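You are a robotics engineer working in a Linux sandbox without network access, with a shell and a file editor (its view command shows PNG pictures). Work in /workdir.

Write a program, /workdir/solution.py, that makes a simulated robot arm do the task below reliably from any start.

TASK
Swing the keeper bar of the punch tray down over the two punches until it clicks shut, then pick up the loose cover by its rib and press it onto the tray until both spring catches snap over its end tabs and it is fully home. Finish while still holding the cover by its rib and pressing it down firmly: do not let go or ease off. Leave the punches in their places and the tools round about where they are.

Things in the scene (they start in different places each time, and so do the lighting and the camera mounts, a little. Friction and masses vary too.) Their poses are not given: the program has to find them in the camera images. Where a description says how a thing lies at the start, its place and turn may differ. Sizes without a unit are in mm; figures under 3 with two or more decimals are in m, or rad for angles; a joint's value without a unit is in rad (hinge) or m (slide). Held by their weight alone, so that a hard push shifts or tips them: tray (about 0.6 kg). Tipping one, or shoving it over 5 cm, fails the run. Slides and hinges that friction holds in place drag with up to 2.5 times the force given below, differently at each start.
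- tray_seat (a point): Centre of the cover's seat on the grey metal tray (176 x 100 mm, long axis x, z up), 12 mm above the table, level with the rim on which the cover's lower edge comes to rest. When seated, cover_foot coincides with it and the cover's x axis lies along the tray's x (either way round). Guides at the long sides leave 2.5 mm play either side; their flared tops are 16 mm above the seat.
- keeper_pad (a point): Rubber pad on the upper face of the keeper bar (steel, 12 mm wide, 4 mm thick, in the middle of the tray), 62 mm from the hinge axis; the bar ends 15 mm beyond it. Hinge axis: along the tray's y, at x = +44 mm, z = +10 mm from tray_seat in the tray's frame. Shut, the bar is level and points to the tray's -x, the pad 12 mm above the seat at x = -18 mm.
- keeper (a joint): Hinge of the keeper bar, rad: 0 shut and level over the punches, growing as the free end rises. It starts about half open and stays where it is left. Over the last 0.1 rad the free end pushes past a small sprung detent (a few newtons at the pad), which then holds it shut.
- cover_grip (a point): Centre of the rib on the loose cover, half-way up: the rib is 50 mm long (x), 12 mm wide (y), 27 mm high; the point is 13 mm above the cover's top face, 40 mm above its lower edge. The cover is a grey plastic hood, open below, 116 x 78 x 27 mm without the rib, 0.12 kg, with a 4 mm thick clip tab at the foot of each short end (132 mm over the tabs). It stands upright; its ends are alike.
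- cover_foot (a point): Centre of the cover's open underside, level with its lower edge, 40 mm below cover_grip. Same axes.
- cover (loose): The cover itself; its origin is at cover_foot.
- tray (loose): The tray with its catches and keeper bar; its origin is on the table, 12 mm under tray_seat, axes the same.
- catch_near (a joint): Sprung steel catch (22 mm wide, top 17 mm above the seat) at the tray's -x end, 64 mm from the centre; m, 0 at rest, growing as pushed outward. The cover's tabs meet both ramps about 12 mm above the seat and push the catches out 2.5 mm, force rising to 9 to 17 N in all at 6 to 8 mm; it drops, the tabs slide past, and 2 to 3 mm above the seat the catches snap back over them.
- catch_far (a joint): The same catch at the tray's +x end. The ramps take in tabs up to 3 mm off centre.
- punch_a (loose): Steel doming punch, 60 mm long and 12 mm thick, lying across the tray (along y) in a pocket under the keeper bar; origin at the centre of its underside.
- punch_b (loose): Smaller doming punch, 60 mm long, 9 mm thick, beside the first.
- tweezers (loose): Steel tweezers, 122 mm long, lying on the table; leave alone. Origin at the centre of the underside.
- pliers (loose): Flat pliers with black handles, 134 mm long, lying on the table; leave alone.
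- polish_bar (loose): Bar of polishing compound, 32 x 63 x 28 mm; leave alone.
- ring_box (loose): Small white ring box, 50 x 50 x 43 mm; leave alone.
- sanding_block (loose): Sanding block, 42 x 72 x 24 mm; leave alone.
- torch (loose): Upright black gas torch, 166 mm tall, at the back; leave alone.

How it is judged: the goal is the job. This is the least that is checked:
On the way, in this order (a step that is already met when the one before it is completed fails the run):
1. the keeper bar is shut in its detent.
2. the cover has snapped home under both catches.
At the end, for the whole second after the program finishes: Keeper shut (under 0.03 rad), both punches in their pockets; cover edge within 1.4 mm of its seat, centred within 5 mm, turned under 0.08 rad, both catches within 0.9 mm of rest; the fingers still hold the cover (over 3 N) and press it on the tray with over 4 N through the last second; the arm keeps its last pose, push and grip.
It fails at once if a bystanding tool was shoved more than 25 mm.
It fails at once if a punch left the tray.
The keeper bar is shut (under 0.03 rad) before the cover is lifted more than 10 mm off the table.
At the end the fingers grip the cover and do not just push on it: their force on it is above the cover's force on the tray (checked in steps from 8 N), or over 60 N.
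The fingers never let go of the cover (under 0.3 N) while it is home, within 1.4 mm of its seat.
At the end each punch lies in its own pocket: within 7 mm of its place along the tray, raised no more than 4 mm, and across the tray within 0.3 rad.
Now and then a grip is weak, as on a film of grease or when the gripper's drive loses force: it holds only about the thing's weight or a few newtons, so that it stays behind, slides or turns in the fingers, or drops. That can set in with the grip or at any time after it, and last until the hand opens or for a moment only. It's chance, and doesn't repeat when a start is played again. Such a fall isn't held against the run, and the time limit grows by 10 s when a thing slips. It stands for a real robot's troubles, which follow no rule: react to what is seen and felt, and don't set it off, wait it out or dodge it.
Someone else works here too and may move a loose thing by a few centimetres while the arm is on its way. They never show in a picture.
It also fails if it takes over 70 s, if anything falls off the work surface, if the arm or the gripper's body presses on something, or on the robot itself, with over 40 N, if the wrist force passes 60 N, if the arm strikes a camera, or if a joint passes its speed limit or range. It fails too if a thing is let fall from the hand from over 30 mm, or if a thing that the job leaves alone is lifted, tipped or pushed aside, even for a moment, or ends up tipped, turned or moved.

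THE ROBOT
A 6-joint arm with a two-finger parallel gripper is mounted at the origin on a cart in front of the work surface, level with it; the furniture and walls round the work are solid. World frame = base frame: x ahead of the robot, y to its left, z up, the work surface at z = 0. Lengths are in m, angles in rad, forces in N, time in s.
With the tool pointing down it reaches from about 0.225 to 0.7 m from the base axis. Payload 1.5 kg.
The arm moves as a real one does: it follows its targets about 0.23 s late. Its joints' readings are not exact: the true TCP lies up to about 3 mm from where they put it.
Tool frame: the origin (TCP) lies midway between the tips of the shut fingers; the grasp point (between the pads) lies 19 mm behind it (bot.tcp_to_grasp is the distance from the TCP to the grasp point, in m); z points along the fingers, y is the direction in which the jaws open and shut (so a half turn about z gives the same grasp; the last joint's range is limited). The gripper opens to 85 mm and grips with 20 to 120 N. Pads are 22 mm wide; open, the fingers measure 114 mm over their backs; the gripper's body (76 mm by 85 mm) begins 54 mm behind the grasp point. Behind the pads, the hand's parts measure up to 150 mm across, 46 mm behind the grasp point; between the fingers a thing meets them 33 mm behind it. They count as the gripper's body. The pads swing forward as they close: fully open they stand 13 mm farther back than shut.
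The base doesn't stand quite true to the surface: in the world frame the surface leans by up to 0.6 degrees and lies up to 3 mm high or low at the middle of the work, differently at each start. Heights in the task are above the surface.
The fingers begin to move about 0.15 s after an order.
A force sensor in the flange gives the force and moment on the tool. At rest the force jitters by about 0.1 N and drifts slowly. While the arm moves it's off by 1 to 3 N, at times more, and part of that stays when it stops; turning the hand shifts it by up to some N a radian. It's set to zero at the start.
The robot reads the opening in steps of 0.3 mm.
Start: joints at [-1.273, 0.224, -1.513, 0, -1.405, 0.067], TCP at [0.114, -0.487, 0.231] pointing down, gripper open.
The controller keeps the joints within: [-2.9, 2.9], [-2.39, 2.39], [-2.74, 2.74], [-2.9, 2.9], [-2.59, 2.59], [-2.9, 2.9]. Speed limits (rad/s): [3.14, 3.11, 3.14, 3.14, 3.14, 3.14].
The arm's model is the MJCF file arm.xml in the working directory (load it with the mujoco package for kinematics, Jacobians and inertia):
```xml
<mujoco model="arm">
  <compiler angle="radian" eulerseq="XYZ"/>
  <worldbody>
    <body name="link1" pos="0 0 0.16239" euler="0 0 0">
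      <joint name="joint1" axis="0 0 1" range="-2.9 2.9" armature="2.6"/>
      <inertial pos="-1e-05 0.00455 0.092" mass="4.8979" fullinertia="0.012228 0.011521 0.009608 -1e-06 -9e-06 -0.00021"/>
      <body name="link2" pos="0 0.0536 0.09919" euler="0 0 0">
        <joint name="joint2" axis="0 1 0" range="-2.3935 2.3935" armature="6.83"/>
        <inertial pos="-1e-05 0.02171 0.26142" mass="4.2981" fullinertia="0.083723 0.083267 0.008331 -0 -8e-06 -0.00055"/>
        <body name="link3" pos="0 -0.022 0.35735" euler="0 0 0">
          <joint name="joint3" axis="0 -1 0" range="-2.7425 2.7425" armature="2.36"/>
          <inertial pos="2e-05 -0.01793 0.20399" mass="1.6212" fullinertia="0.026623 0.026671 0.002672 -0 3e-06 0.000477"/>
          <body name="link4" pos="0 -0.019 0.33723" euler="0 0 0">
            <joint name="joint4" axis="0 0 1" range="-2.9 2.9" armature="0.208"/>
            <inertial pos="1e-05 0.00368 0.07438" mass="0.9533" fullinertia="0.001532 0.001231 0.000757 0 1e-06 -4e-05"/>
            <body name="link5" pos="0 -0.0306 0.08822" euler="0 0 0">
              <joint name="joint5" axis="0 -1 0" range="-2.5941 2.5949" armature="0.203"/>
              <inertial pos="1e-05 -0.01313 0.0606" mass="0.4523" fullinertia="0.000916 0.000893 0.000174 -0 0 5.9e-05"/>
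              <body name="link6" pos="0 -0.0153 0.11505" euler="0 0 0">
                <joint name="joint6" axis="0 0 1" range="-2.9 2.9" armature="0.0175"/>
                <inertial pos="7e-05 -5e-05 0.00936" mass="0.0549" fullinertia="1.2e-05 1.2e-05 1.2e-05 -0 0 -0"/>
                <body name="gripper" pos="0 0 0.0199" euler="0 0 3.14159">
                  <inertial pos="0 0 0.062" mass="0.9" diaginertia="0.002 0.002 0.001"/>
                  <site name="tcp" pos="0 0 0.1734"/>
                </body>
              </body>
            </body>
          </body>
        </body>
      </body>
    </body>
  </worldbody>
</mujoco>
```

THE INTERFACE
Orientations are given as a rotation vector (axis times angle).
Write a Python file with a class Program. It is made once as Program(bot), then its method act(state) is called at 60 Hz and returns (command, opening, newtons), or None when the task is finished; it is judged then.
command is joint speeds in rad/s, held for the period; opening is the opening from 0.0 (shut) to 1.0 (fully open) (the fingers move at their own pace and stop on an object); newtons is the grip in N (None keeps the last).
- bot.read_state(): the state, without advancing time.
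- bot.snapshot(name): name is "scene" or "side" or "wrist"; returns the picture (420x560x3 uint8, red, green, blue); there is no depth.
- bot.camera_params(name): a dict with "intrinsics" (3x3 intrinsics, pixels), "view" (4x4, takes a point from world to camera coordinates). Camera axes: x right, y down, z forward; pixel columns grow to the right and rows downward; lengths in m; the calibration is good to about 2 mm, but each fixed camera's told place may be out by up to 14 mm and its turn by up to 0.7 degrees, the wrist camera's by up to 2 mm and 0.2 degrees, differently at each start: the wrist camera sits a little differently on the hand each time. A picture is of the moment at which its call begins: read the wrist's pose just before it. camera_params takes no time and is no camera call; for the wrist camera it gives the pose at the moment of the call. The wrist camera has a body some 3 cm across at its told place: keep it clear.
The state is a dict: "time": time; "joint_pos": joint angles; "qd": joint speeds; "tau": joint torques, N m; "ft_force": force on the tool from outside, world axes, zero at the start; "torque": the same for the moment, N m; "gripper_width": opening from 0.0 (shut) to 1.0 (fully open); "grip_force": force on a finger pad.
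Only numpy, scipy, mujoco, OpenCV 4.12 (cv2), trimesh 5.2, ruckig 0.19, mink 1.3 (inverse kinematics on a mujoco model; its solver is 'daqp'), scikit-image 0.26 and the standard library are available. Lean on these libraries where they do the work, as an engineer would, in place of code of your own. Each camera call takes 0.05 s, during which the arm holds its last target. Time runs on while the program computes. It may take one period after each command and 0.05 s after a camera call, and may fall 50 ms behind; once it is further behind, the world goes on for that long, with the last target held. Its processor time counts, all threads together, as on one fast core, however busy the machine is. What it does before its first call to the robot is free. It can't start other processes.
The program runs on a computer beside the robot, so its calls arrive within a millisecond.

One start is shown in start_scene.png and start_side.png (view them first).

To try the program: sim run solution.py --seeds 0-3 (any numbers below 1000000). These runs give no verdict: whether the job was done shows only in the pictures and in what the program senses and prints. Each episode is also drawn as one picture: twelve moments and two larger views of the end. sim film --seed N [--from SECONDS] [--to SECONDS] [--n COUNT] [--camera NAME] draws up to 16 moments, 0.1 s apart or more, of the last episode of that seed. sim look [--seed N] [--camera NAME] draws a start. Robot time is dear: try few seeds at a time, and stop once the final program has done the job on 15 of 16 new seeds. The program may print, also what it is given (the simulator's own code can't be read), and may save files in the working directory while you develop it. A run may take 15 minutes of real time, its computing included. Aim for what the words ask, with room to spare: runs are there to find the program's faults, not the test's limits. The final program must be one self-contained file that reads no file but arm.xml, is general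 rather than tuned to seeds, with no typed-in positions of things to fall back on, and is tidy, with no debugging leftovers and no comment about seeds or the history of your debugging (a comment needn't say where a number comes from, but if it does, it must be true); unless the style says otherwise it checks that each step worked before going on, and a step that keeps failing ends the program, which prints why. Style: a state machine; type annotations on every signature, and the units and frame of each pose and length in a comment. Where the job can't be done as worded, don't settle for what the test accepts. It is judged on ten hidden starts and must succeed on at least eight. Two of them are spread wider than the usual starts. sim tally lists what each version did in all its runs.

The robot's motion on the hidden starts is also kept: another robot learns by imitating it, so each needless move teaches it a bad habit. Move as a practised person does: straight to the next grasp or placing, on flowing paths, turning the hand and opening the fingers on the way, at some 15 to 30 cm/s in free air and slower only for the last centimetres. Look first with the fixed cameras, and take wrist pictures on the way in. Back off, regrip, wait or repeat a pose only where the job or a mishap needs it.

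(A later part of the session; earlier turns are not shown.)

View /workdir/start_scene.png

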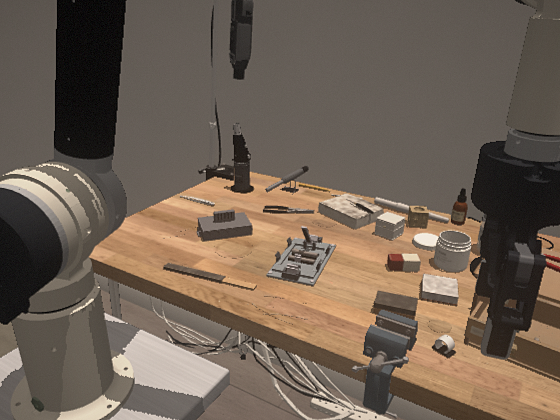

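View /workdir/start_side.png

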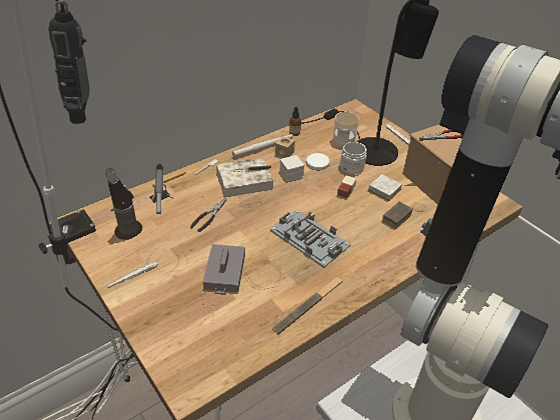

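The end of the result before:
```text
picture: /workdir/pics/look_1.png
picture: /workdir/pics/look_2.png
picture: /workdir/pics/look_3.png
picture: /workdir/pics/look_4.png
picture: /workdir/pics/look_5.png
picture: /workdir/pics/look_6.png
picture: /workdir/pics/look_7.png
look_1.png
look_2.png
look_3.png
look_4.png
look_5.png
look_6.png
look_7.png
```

```bash
cd /workdir; python -c "
import cv2
ims=[cv2.imread(f'pics/look_{i}.png') for i in range(1,8)]
print([i.shape for i in ims])
cv2.imwrite('/tmp/z.png',cv2.vconcat([cv2.hconcat(ims[0:3]),cv2.hconcat(ims[3:6])]))"
```

View /tmp/z.png

View /workdir/pics/look_7.png

```text
[(420, 560, 3), (420, 560, 3), (420, 560, 3), (420, 560, 3), (420, 560, 3), (420, 560, 3), (420, 560, 3)]
```

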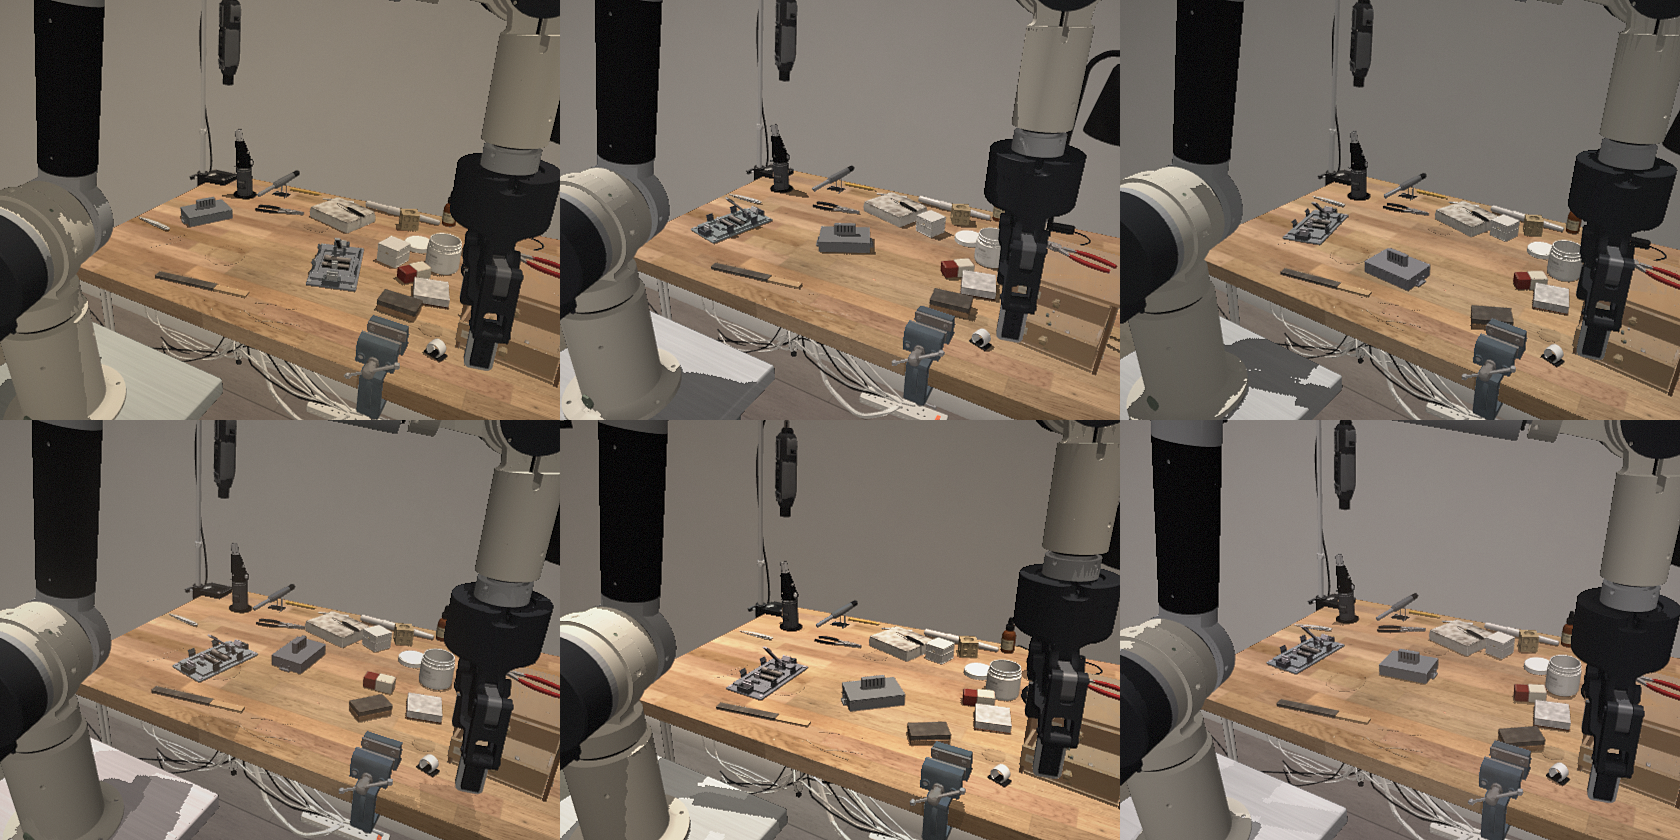

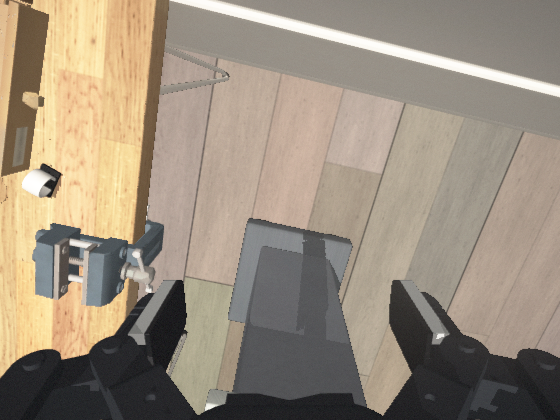

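```bash
mkdir -p /workdir/dev/data; cd /workdir; cat > dev/probe0.py <<'E'
import numpy as np, pickle, time, os
class Program:
    def __init__(s,bot):
        s.bot=bot
        st=bot.read_state(); print(st, bot.tcp_to_grasp, [a for a in dir(bot) if not a.startswith('_')])
        d={'state':st}
        for n in ('scene','side','wrist'):
            p=bot.camera_params(n); d[n]=(bot.snapshot(n),p)
            print(n,np.round(p['intrinsics'],1),np.round(np.linalg.inv(p['view']),4))
        print(os.getcwd())
        pickle.dump(d,open(f'dev/data/start_{time.time_ns()}.pkl','wb'))
    def act(s,st): return None
E
sim run dev/probe0.py --seeds 0; ls dev/data pics
```

```text
seed 0: ran (1.45 s)
  peaks (forces smoothed over 0.04 s; joint_speed as a share of its limit): {'wrist_N': 0.02, 'joint_speed': 0.0}
  printed:
    {'time': 0.0, 'joint_pos': array([-1.27340640e+00,  2.24353403e-01, -1.51385800e+00,  1.17681251e-04,
           -1.40459993e+00,  6.65776154e-02]), 'qd': array([ 0.00111352, -0.00075538, -0.00207043, -0.00100446, -0.00231012,
           -0.00010293]), 'tau': array([-1.42687712e-02, -2.50288280e+01,  1.26981304e+01, -6.23587524e-01,
           -6.38535974e-03,  1.45307737e-02]), 'ft_force': array([0., 0., 0.]), 'torque': array([-6.10732788e-05, -8.59320544e-04,  5.19811934e-04]), 'grip_force': 0.0, 'gripper_width': 1.0002810304449647} 0.0187 ['IKError', 'camera_params', 'read_state', 'snapshot', 'tcp_to_grasp']
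    scene [[470.9   0.  280.3]
     [  0.  470.9 214.3]
     [  0.    0.    1. ]] [[ 0.4843 -0.3756  0.7902 -0.2941]
     [-0.8739 -0.1654  0.457  -0.5348]
     [-0.0409 -0.9119 -0.4084  0.5132]
     [ 0.      0.      0.      1.    ]]
    side [[552.5   0.  267.8]
     [  0.  552.5 208.6]
     [  0.    0.    1. ]] [[-0.6169 -0.5257  0.5858 -0.225 ]
     [-0.7869  0.4271 -0.4454  0.5556]
     [-0.0161 -0.7357 -0.6771  0.9616]
     [ 0.      0.      0.      1.    ]]
    wrist [[353.7   0.  284.6]
     [  0.  353.7 211.4]
     [  0.    0.    1. ]] [[-9.735e-01 -2.172e-01 -7.130e-02  1.337e-01]
     [-2.286e-01  9.256e-01  3.017e-01 -5.633e-01]
     [ 4.000e-04  3.100e-01 -9.507e-01  3.742e-01]
     [ 0.000e+00  0.000e+00  0.000e+00  1.000e+00]]
    /workdir
1 run
dev/data:
start_1799218482210930260.pkl

pics:
look_1.png
look_2.png
look_3.png
look_4.png
look_5.png
look_6.png
look_7.png
```

```bash
cd /workdir; cat > dev/k.py <<'E'
import numpy as np, mujoco, pickle, glob, cv2
m=mujoco.MjModel.from_xml_path('/workdir/arm.xml'); d=mujoco.MjData(m)
def fk(q):
    d.qpos[:]=q; mujoco.mj_kinematics(m,d); T=np.eye(4); T[:3,:3]=d.site_xmat[0].reshape(3,3); T[:3,3]=d.site_xpos[0]; return T
def rect(img,p,x0,x1,y0,y1,res,z=0):
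    xs=np.arange(x1,x0,-res); ys=np.arange(y1,y0,-res)
    X,Y=np.meshgrid(xs,ys,indexing='ij'); P=np.stack([X,Y,X*0+z,X*0+1],-1)@p['view'].T
    u=P[...,:3]@p['intrinsics'].T; u=(u[...,:2]/u[...,2:]).astype(np.float32)
    return cv2.remap(img,u[...,0],u[...,1],cv2.INTER_CUBIC)
E
python -c "
import sys; sys.path.insert(0,'dev')
from k import *
np.set_printoptions(precision=4,suppress=True)
D=pickle.load(open(glob.glob('dev/data/start*')[0],'rb'))
T=fk(D['state']['joint_pos']);print(T)
print(np.linalg.inv(T)@np.linalg.inv(D['wrist'][1]['view']))
o=[]
for n in ('scene','side'):
  r=rect(*D[n],0.1,0.9,-0.6,0.6,0.001).copy()
  for x in np.arange(.1,.9,.1): cv2.line(r,(0,int((.9-x)*1000+.5)),(1200,int((.9-x)*1000+.5)),(0,255,0)); cv2.putText(r,'%.1f'%x,(0,int((.9-x)*1000)),0,.5,(255,255,0))
  for y in np.arange(-.6,.6,.1): cv2.line(r,(int((.6-y)*1000+.5),0),(int((.6-y)*1000+.5),800),(0,255,0)); cv2.putText(r,'%.1f'%y,(int((.6-y)*1000),20),0,.5,(255,255,0))
  o.append(r)
cv2.imwrite('/tmp/z.png',cv2.vconcat(o)[...,::-1])
"
```

View /tmp/z.png

```text
[[ 0.2288 -0.9735 -0.0002  0.1143]
 [-0.9735 -0.2288  0.0012 -0.4865]
 [-0.0012 -0.     -1.      0.2307]
 [ 0.      0.      0.      1.    ]]
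[[-0.0001 -0.9511 -0.3089  0.0791]
 [ 1.     -0.0003  0.0004 -0.0013]
 [-0.0005 -0.3089  0.9511 -0.1436]
 [ 0.      0.      0.      1.    ]]
```

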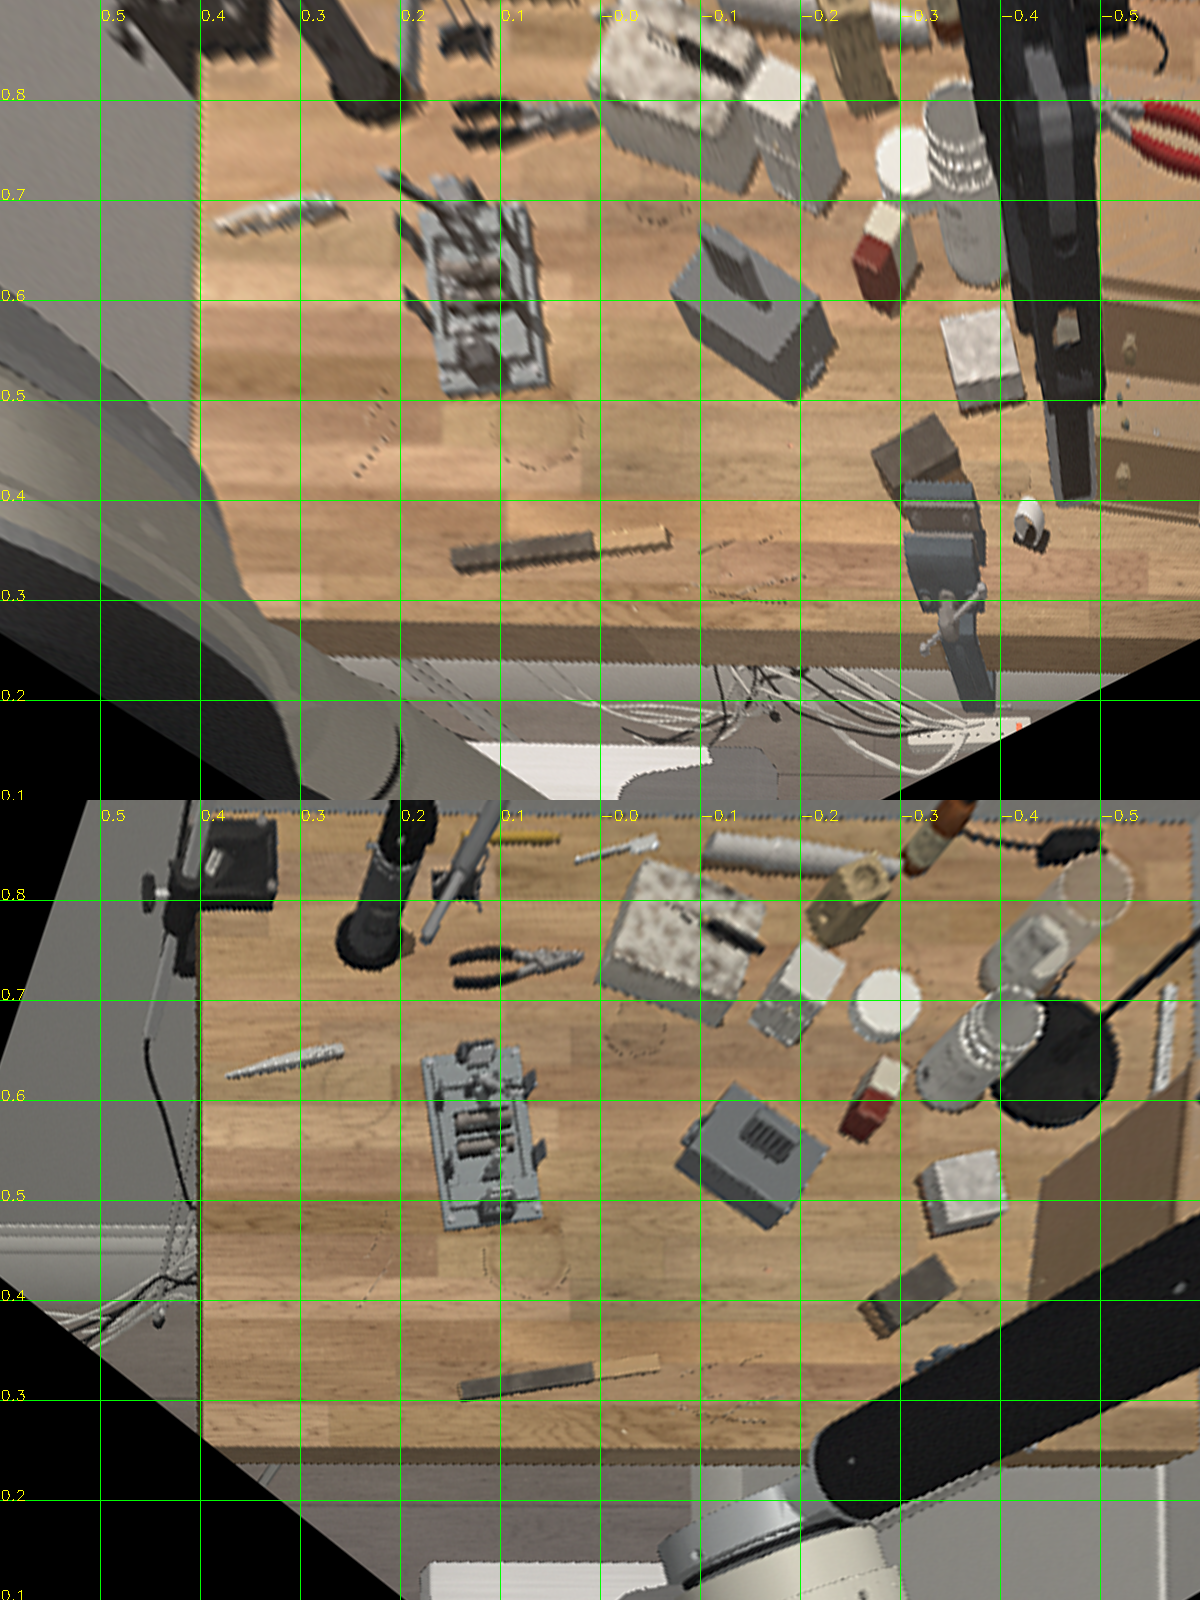

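```bash
cd /workdir; cat > dev/probe1.py <<'E'
import numpy as np, pickle, time, mujoco
from scipy.spatial.transform import Rotation as R
m=mujoco.MjModel.from_xml_path('arm.xml'); d=mujoco.MjData(m)
def ik(q,p,Rm):
    q=q.copy()
    for _ in range(100):
        d.qpos[:]=q; mujoco.mj_kinematics(m,d); mujoco.mj_comPos(m,d)
        J=np.zeros((6,6)); mujoco.mj_jacSite(m,d,J[:3],J[3:],0)
        e=np.r_[p-d.site_xpos[0],R.from_matrix(Rm@d.site_xmat[0].reshape(3,3).T).as_rotvec()]
        dq=np.linalg.solve(J.T@J+1e-4*np.eye(6),J.T@e); q+=dq*min(1,0.2/(np.abs(dq).max()+1e-12))
    return q
def down(yaw,pitch=0): return (R.from_euler('z',yaw)*R.from_euler('y',pitch)*R.from_euler('x',np.pi)).as_matrix()
W=[((0.45,-0.1,0.22),0,0,1),((0.50,0.10,0.18),0.1,0,1),((0.53,0.12,0.12),0.1,0,1),((0.56,0.12,0.09),0.1,0,1),((0.56,0.12,0.10),1.6,0,1),((0.56,0.12,0.10),-1.4,0,1),
 ((0.56,0.19,0.09),-1.4,0,1),((0.47,0.11,0.06),0.1,0,1),((0.51,0.115,0.10),0.1,0,0),((0.50,-0.14,0.14),0.9,0,0.5),((0.53,-0.16,0.08),0.9,0,0.5),((0.54,-0.14,0.09),-0.6,0,1)]
class Program:
    def __init__(s,bot):
        s.bot=bot; s.log=[]; s.pics=[]; s.g=s.run()
    def run(s):
        q=s.st['joint_pos'].copy()
        for n in ('scene','side'): s.pics.append((n,s.bot.read_state(),s.bot.camera_params(n),s.bot.snapshot(n)))
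        for p,yaw,pitch,o in W:
            q1=ik(q,np.array(p),down(yaw,pitch)); n=int(60*max(0.8,np.abs((q1-q)/[.6,.6,.6,1,1,1.2]).max()))
            print(np.round(q1,2))
            u=np.linspace(0,1,n+1); u=u**3*(10-15*u+6*u*u)
            for k in range(n): yield ((q1-q)*(u[k+1]-u[k])*60,o,None)
            for k in range(40): yield (np.zeros(6),o,None)
            q=q1
            s.pics.append(('wrist',s.bot.read_state(),s.bot.camera_params('wrist'),s.bot.snapshot('wrist')))
            print('  err',np.round(s.st['joint_pos']-q,4),np.round(s.st['ft_force'],2))
        pickle.dump((s.log,s.pics),open('dev/data/p1.pkl','wb'))
    def act(s,st):
        s.st=st; c=next(s.g,None); s.log.append((st,c)); return c
E
sim run dev/probe1.py --seeds 0
python -c "
import pickle,cv2
log,pics=pickle.load(open('dev/data/p1.pkl','rb'))
im=[p[3][...,::-1] for p in pics[2:]]
cv2.imwrite('/tmp/z.png',cv2.vconcat([cv2.hconcat(im[i:i+3]) for i in range(0,12,3)]))"
```

View /tmp/z.png

```text
seed 0: ran (24.07 s)
  peaks (forces smoothed over 0.04 s; joint_speed as a share of its limit): {'wrist_N': 1.3, 'joint_speed': 0.68}
  printed:
    [-0.15  0.12 -1.66 -0.   -1.36 -0.15]
      err [-0.0004 -0.0005  0.0008  0.0001 -0.0002  0.    ] [-11.52  -5.84  -0.09]
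    [ 0.26  0.28 -1.57 -0.   -1.29  0.16]
      err [-0.0009 -0.0012  0.      0.0001 -0.0001 -0.0003] [-12.05  -6.6    0.05]
    [ 0.28  0.43 -1.53 -0.   -1.19  0.18]
      err [-0.     -0.0008  0.0006  0.0001 -0.     -0.    ] [-11.7   -6.86   0.46]
    [ 0.27  0.53 -1.45 -0.   -1.16  0.17]
      err [ 0.     -0.0008  0.0006 -0.0007 -0.      0.0001] [-12.33  -6.21   0.11]
    [ 0.27  0.52 -1.44  0.   -1.18 -1.33]
      err [ 0.     -0.      0.0005 -0.0007  0.0008  0.0003] [ -5.85 -19.47  -0.36]
    [ 0.27  0.52 -1.44  0.   -1.18  1.67]
      err [-0.     -0.0005  0.0014 -0.0007  0.0001 -0.0001] [ 0.87  0.07 -0.49]
    [ 0.38  0.58 -1.38 -0.   -1.18  1.78]
      err [-0.0003 -0.0007  0.0006  0.0003 -0.      0.    ] [ 0.59 -0.37 -0.39]
    [ 0.3   0.35 -1.79 -0.   -1.    0.2 ]
      err [ 0.0004  0.      0.0015  0.0003 -0.0008  0.0005] [-11.42  -6.3   -0.22]
    [ 0.29  0.4  -1.62 -0.   -1.13  0.19]
      err [ 0.     -0.0007  0.0004  0.0003  0.0001  0.    ] [-11.74  -6.98  -0.45]
    [-0.21  0.34 -1.59 -0.   -1.21 -1.11]
      err [0.0006 0.0001 0.0006 0.0003 0.     0.0004] [-10.76 -13.99  -0.21]
    [-0.23  0.5  -1.53 -0.   -1.12 -1.13]
      err [ 0.0001 -0.0009  0.0006 -0.0006 -0.0001  0.    ] [-10.86 -14.15   0.11]
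    [-0.19  0.5  -1.5  -0.   -1.14  0.41]
      err [-0.0003  0.0007  0.0007 -0.0006  0.0008 -0.0004] [-7.17 -1.66  0.03]
seed 0 drawn, picture: /workdir/pics/film_2_0.png
1 run
```

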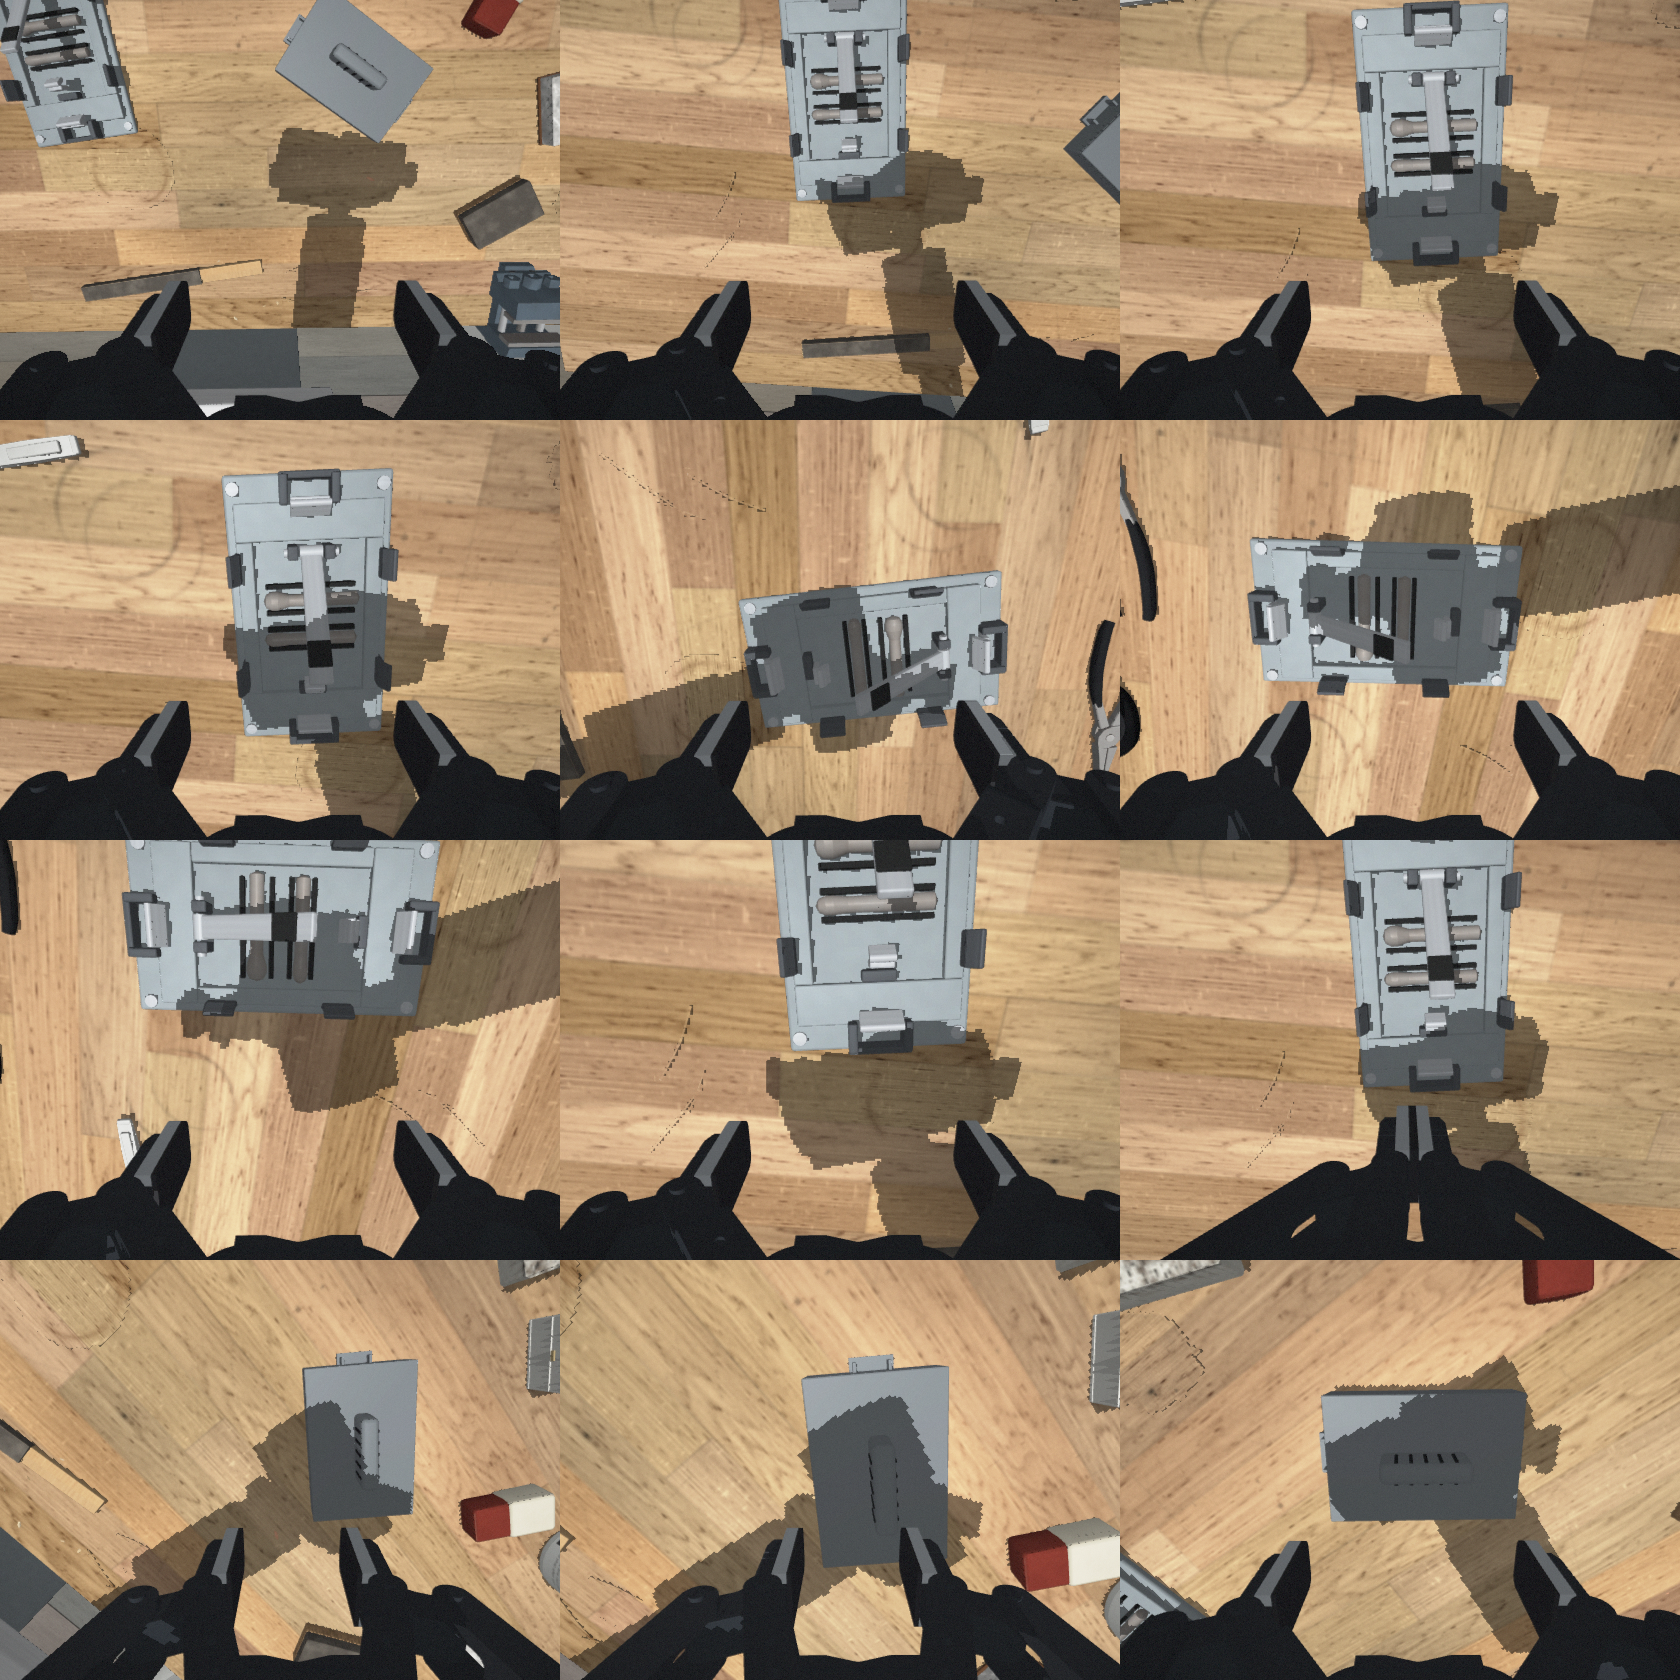

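```bash
cd /workdir; python -c "
import pickle,cv2,numpy as np
log,pics=pickle.load(open('dev/data/p1.pkl','rb'))
im=[p[3][...,::-1] for p in pics[2:]]
z=lambda a,f=4:cv2.resize(a,None,fx=f,fy=f,interpolation=cv2.INTER_CUBIC)
cv2.imwrite('/tmp/a.png',z(im[3][35:335,200:420],5))
cv2.imwrite('/tmp/b.png',cv2.vconcat([z(im[6][0:190,110:450]),z(im[5][100:290,100:440])]))
cv2.imwrite('/tmp/c.png',cv2.hconcat([z(im[7][0:230,200:440]),z(im[10][85:315,220:410])]))
"
```

View /tmp/a.png

View /tmp/b.png

View /tmp/c.png

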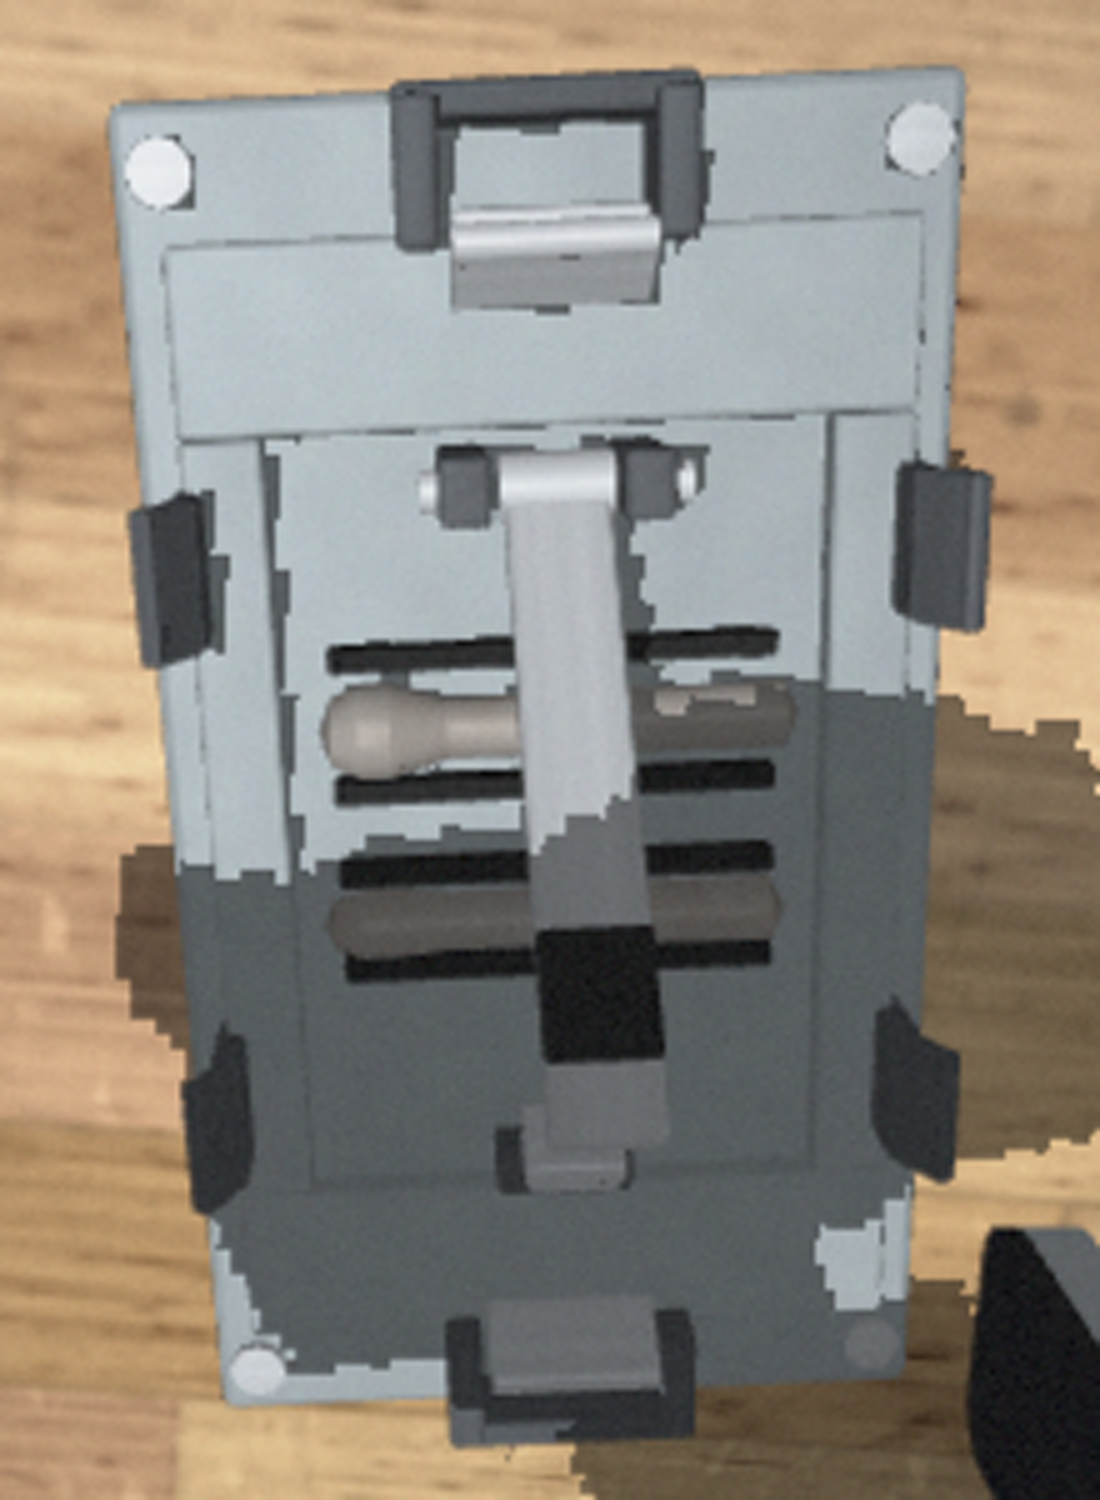

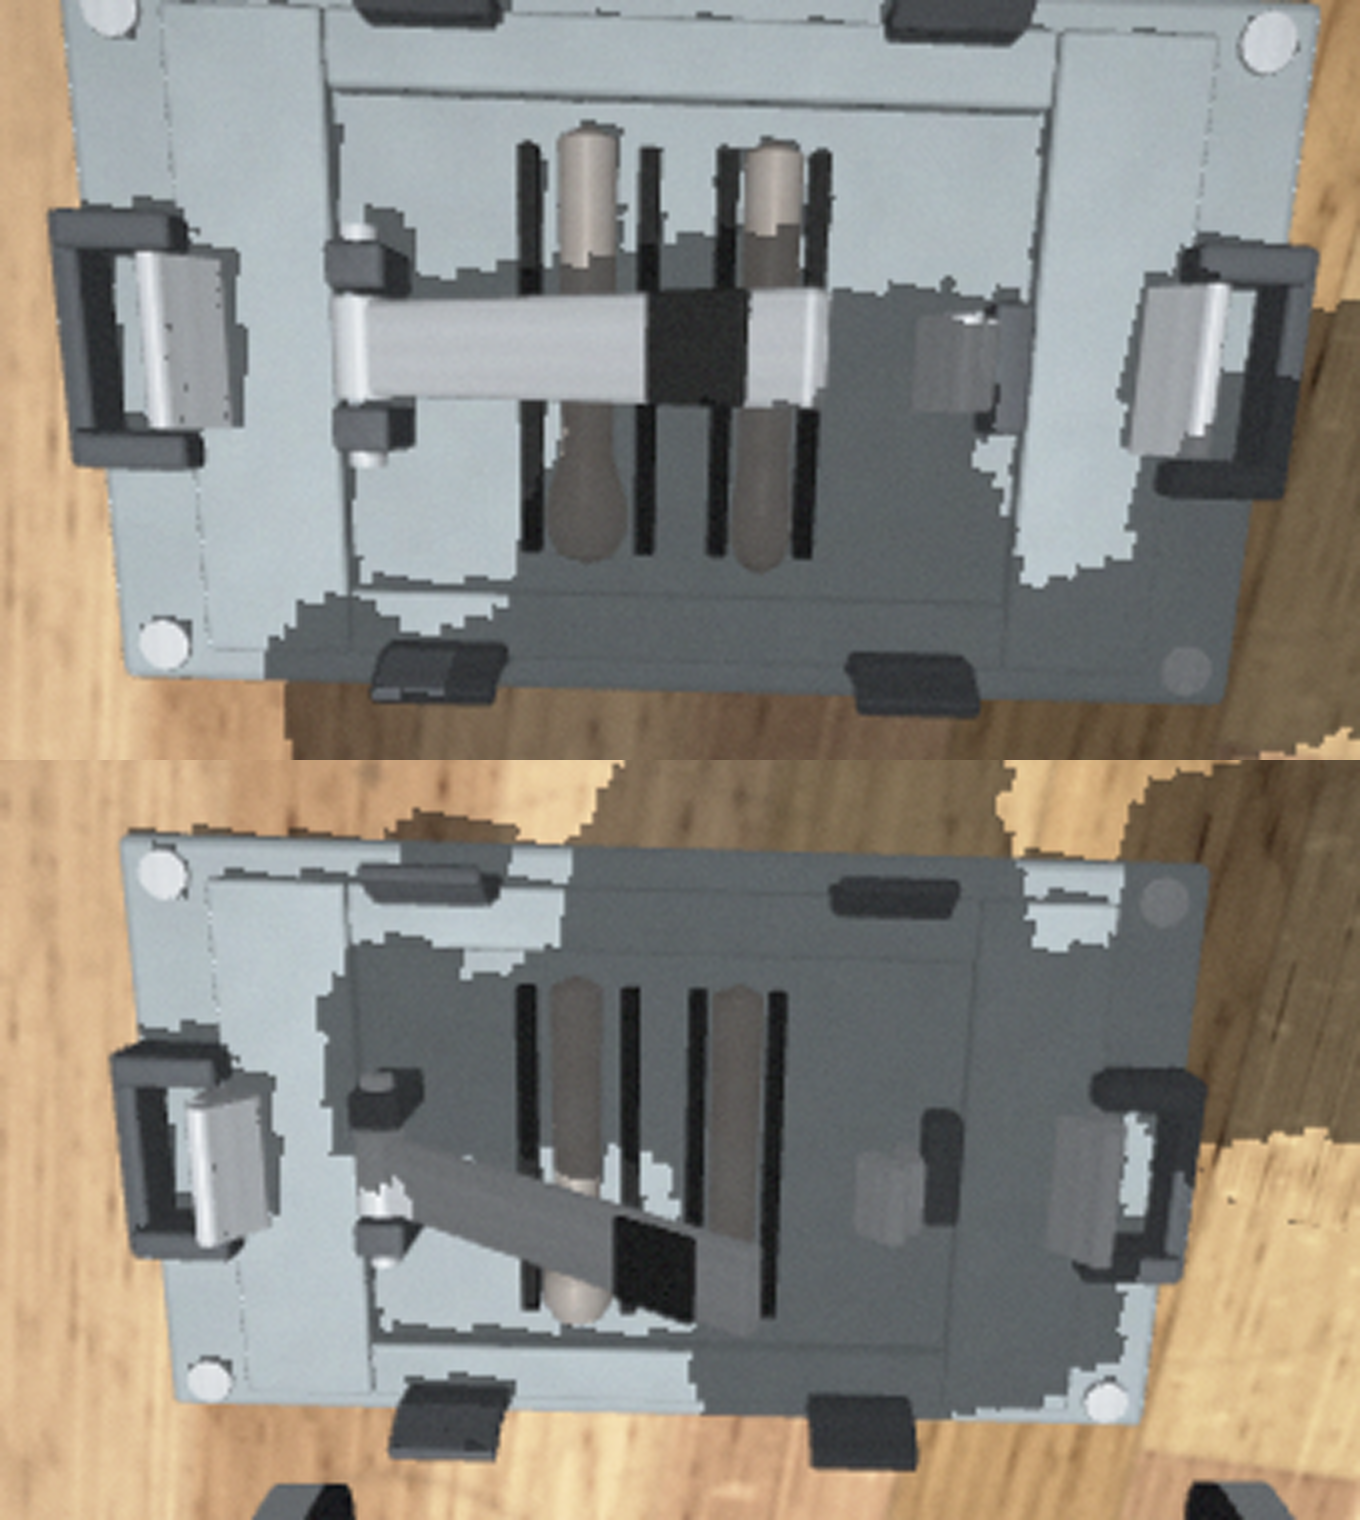

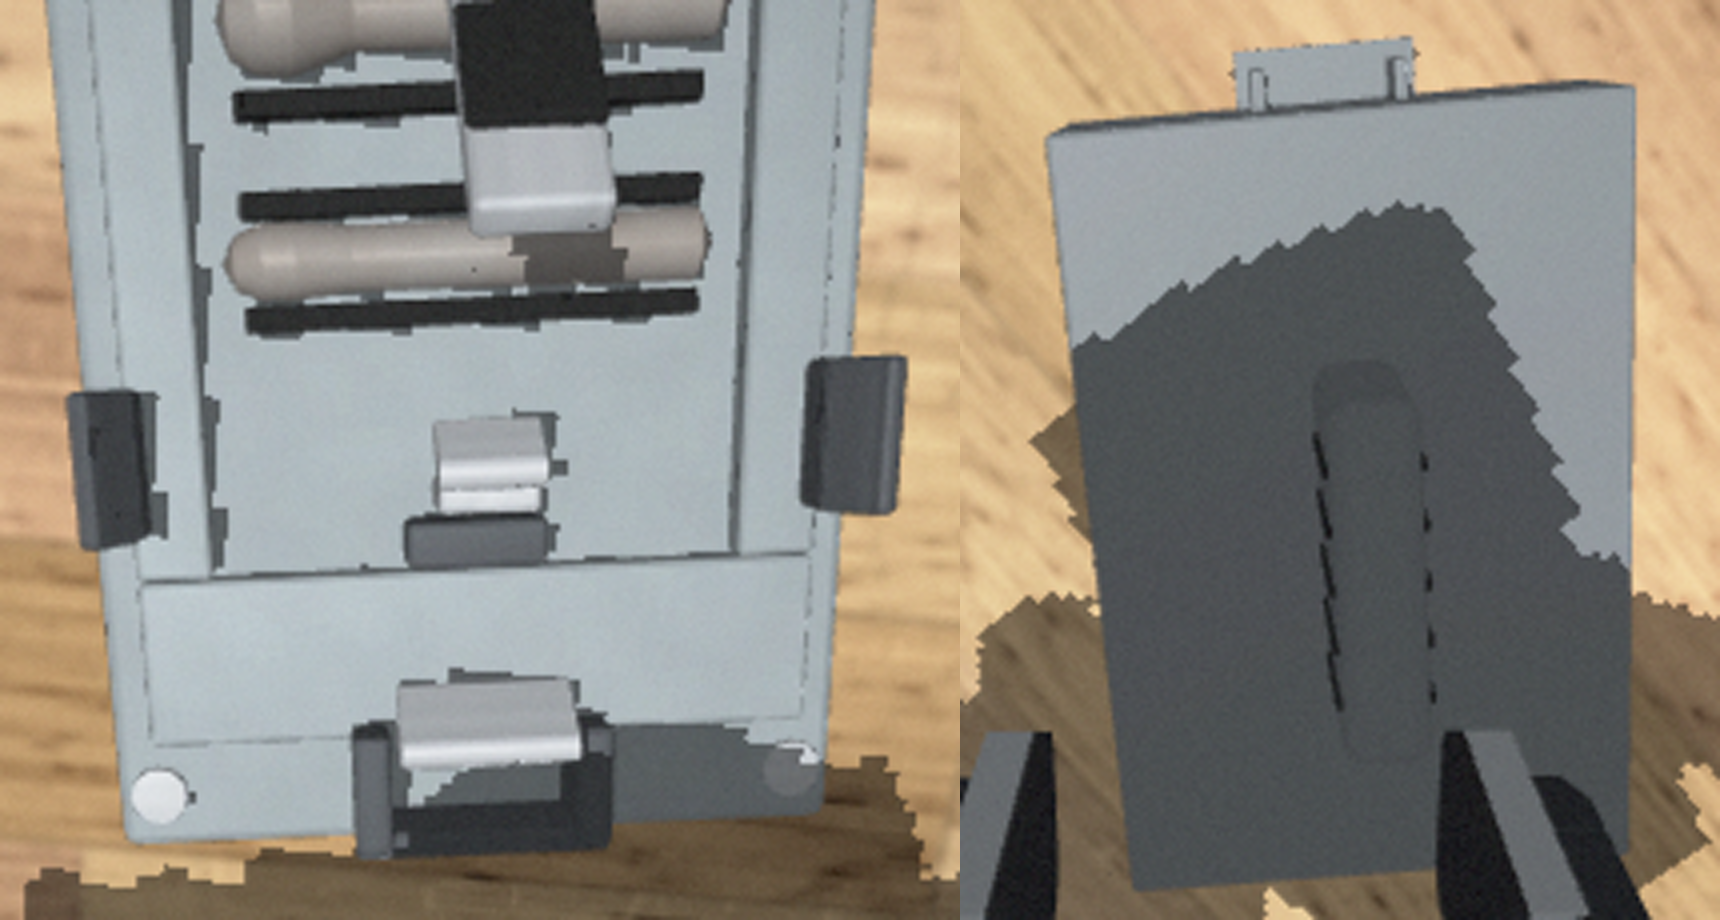

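```bash
cd /workdir; cat > dev/lag.py <<'E'
import sys; sys.path.insert(0,'dev')
from k import *
np.set_printoptions(precision=4,suppress=True,linewidth=150)
log,pics=pickle.load(open('dev/data/p1.pkl','rb'))
for n,st,p,im in pics[2:]:
    T=fk(st['joint_pos']); X=np.linalg.inv(T)@np.linalg.inv(p['view']); print(X[:3,3]*1000,cv2.Rodrigues(X[:3,:3])[0].T)
log=log[:-1]
t=np.array([s['time'] for s,c in log]); q=np.array([s['joint_pos'] for s,c in log]); u=np.array([c[0] for s,c in log])
print(np.unique(np.round(np.diff(t),3),return_counts=True))
qc=q[0]+np.vstack([np.zeros(6),np.cumsum(u,0)/60])
tt=np.arange(0,t[-1],1/600)
from scipy.optimize import least_squares
from scipy.signal import lfilter
tk=np.c_[t,t+1/60-1e-6].ravel()
for j in (0,1,2,5):
  c=np.interp(tt,tk,np.c_[qc[:-1,j],qc[1:,j]].ravel())-q[0,j]
  def mod(p):
    y=np.interp(tt-p[0],tt,c)
    for tau in p[1:]:
        a=np.exp(-1/600/abs(tau)); y=lfilter([1-a],[1,-a],y)
    return np.interp(t,tt,y)-(q[:,j]-q[0,j])
  for p0 in ([.1,.1],[.1,.05,.06]):
    r=least_squares(mod,p0); print(j,r.x,np.std(r.fun))
F=np.array([s['ft_force'] for s,c in log]); w=np.array([s['gripper_width'] for s,c in log])
print(F[::12][:40]); print(np.round(w[900:1200:4],3))
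print(np.std(q[-15:],0))
E
python dev/lag.py; python -c "import matplotlib" ; python -c "
import os; os.environ['MUJOCO_GL']='osmesa'
import mujoco; m=mujoco.MjModel.from_xml_path('arm.xml'); r=mujoco.Renderer(m)" 2>&1 | tail -1
```

```text
[  79.0833   -1.2883 -143.6118] [[-0.2468 -0.2461  1.5569]]
[  79.0791   -1.2941 -143.6246] [[-0.2468 -0.2461  1.5569]]
[  79.0804   -1.2907 -143.6191] [[-0.2468 -0.2461  1.5569]]
[  79.0759   -1.2942 -143.6109] [[-0.2468 -0.2461  1.5569]]
[  79.0765   -1.2876 -143.6154] [[-0.2468 -0.2461  1.5569]]
[  79.076    -1.29   -143.6228] [[-0.2468 -0.2461  1.5569]]
[  79.0828   -1.2929 -143.621 ] [[-0.2468 -0.2461  1.5569]]
[  79.0793   -1.2823 -143.6168] [[-0.2468 -0.2461  1.5569]]
[  79.073    -1.2904 -143.6135] [[-0.2468 -0.2461  1.5569]]
[  79.0769   -1.2865 -143.6143] [[-0.2468 -0.2461  1.5569]]
[  79.0868   -1.288  -143.6272] [[-0.2468 -0.2461  1.5569]]
[  79.0786   -1.2806 -143.617 ] [[-0.2468 -0.2461  1.5569]]
(array([0.017, 0.067, 0.117]), array([1310,   11,    1]))
0 [0.1026 0.121 ] 0.0022827747119457537
0 [ 0.0779 -0.0293  0.117 ] 0.0022809157100997014
1 [0.1158 0.1275] 0.00262155641818801
1 [ 0.1158 -0.      0.1275] 0.002621556034136048
2 [0.1056 0.1354] 0.001604853878516381
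2 [0.1056 0.0001 0.1354] 0.0016048538794435278
5 [0.0864 0.1359] 0.0010300526905547783
5 [0.0414 0.0611 0.12  ] 0.0006201366708059822
[[  0.       0.       0.    ]
 [ -0.1467   0.043   -0.0974]
 [ -1.2043  -0.1677   0.1493]
 [ -3.3517  -0.4444   0.0891]
 [ -4.4324  -1.6447  -0.4537]
 [ -4.8593  -1.0019  -0.6512]
 [ -9.1607  -2.0603  -0.6141]
 [ -8.1228  -1.0266  -0.2064]
 [-10.0417  -3.838   -0.3148]
 [-10.2337  -5.0795  -0.1084]
 [-11.4122  -5.7345   0.104 ]
 [-11.6835  -5.5442  -0.0872]
 [-11.5345  -6.0794  -0.0078]
 [-11.5681  -6.0169  -0.3357]
 [-11.1547  -6.8047   0.3315]
 [-11.0465  -7.0305  -0.5276]
 [-11.6574  -8.3846   0.3441]
 [-10.8531  -6.7993  -1.3356]
 [-11.5601  -6.5709  -0.6951]
 [-11.7641  -6.799   -0.1924]
 [-12.0467  -6.5959   0.0493]
 [-12.2434  -6.7766   0.1762]
 [-11.4395  -6.4577   0.5112]
 [-11.9959  -7.1439  -0.4473]
 [-11.0624  -7.115   -0.0971]
 [-12.0168  -7.2756  -0.3315]
 [-11.9591  -6.4602  -0.2282]
 [-11.9676  -7.2069  -0.0092]
 [-11.7123  -6.9284   0.0777]
 [-12.0749  -6.861    0.4697]
 [-12.6634  -6.866    0.4566]
 [-11.8049  -6.3188  -0.2264]
 [-11.4867  -6.7397  -0.2469]
 [-11.5765  -6.545    0.2481]
 [-11.9152  -6.6739   0.1414]
 [-11.915   -6.3019  -0.0105]
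 [-11.7661  -6.7318   0.2614]
 [-12.3053  -7.4458  -0.5255]
 [-12.302   -9.4884   0.7032]
 [-10.8496 -14.3094   0.5513]]
[1.    1.    1.    1.    1.    1.    1.    1.    1.    1.    0.936 0.829 0.719 0.605 0.484 0.363 0.235 0.114 0.007 0.    0.    0.    0.    0.
 0.    0.    0.    0.    0.    0.    0.    0.    0.068 0.185 0.303 0.42  0.498 0.498 0.498 0.498 0.498 0.498 0.498 0.498 0.498 0.498 0.498 0.498
 0.498 0.498 0.498 0.498 0.498 0.498 0.498 0.498 0.498 0.498 0.498 0.498 0.498 0.498 0.498 0.498 0.498 0.498 0.498 0.498 0.498 0.498 0.498 0.498
 0.498 0.498 0.498]
[0.0007 0.     0.     0.     0.0006 0.0011]
AttributeError: 'NoneType' object has no attribute 'glGetError'
Traceback (most recent call last):
  File "<string>", line 1, in <module>
    import matplotlib
ModuleNotFoundError: No module named 'matplotlib'
```

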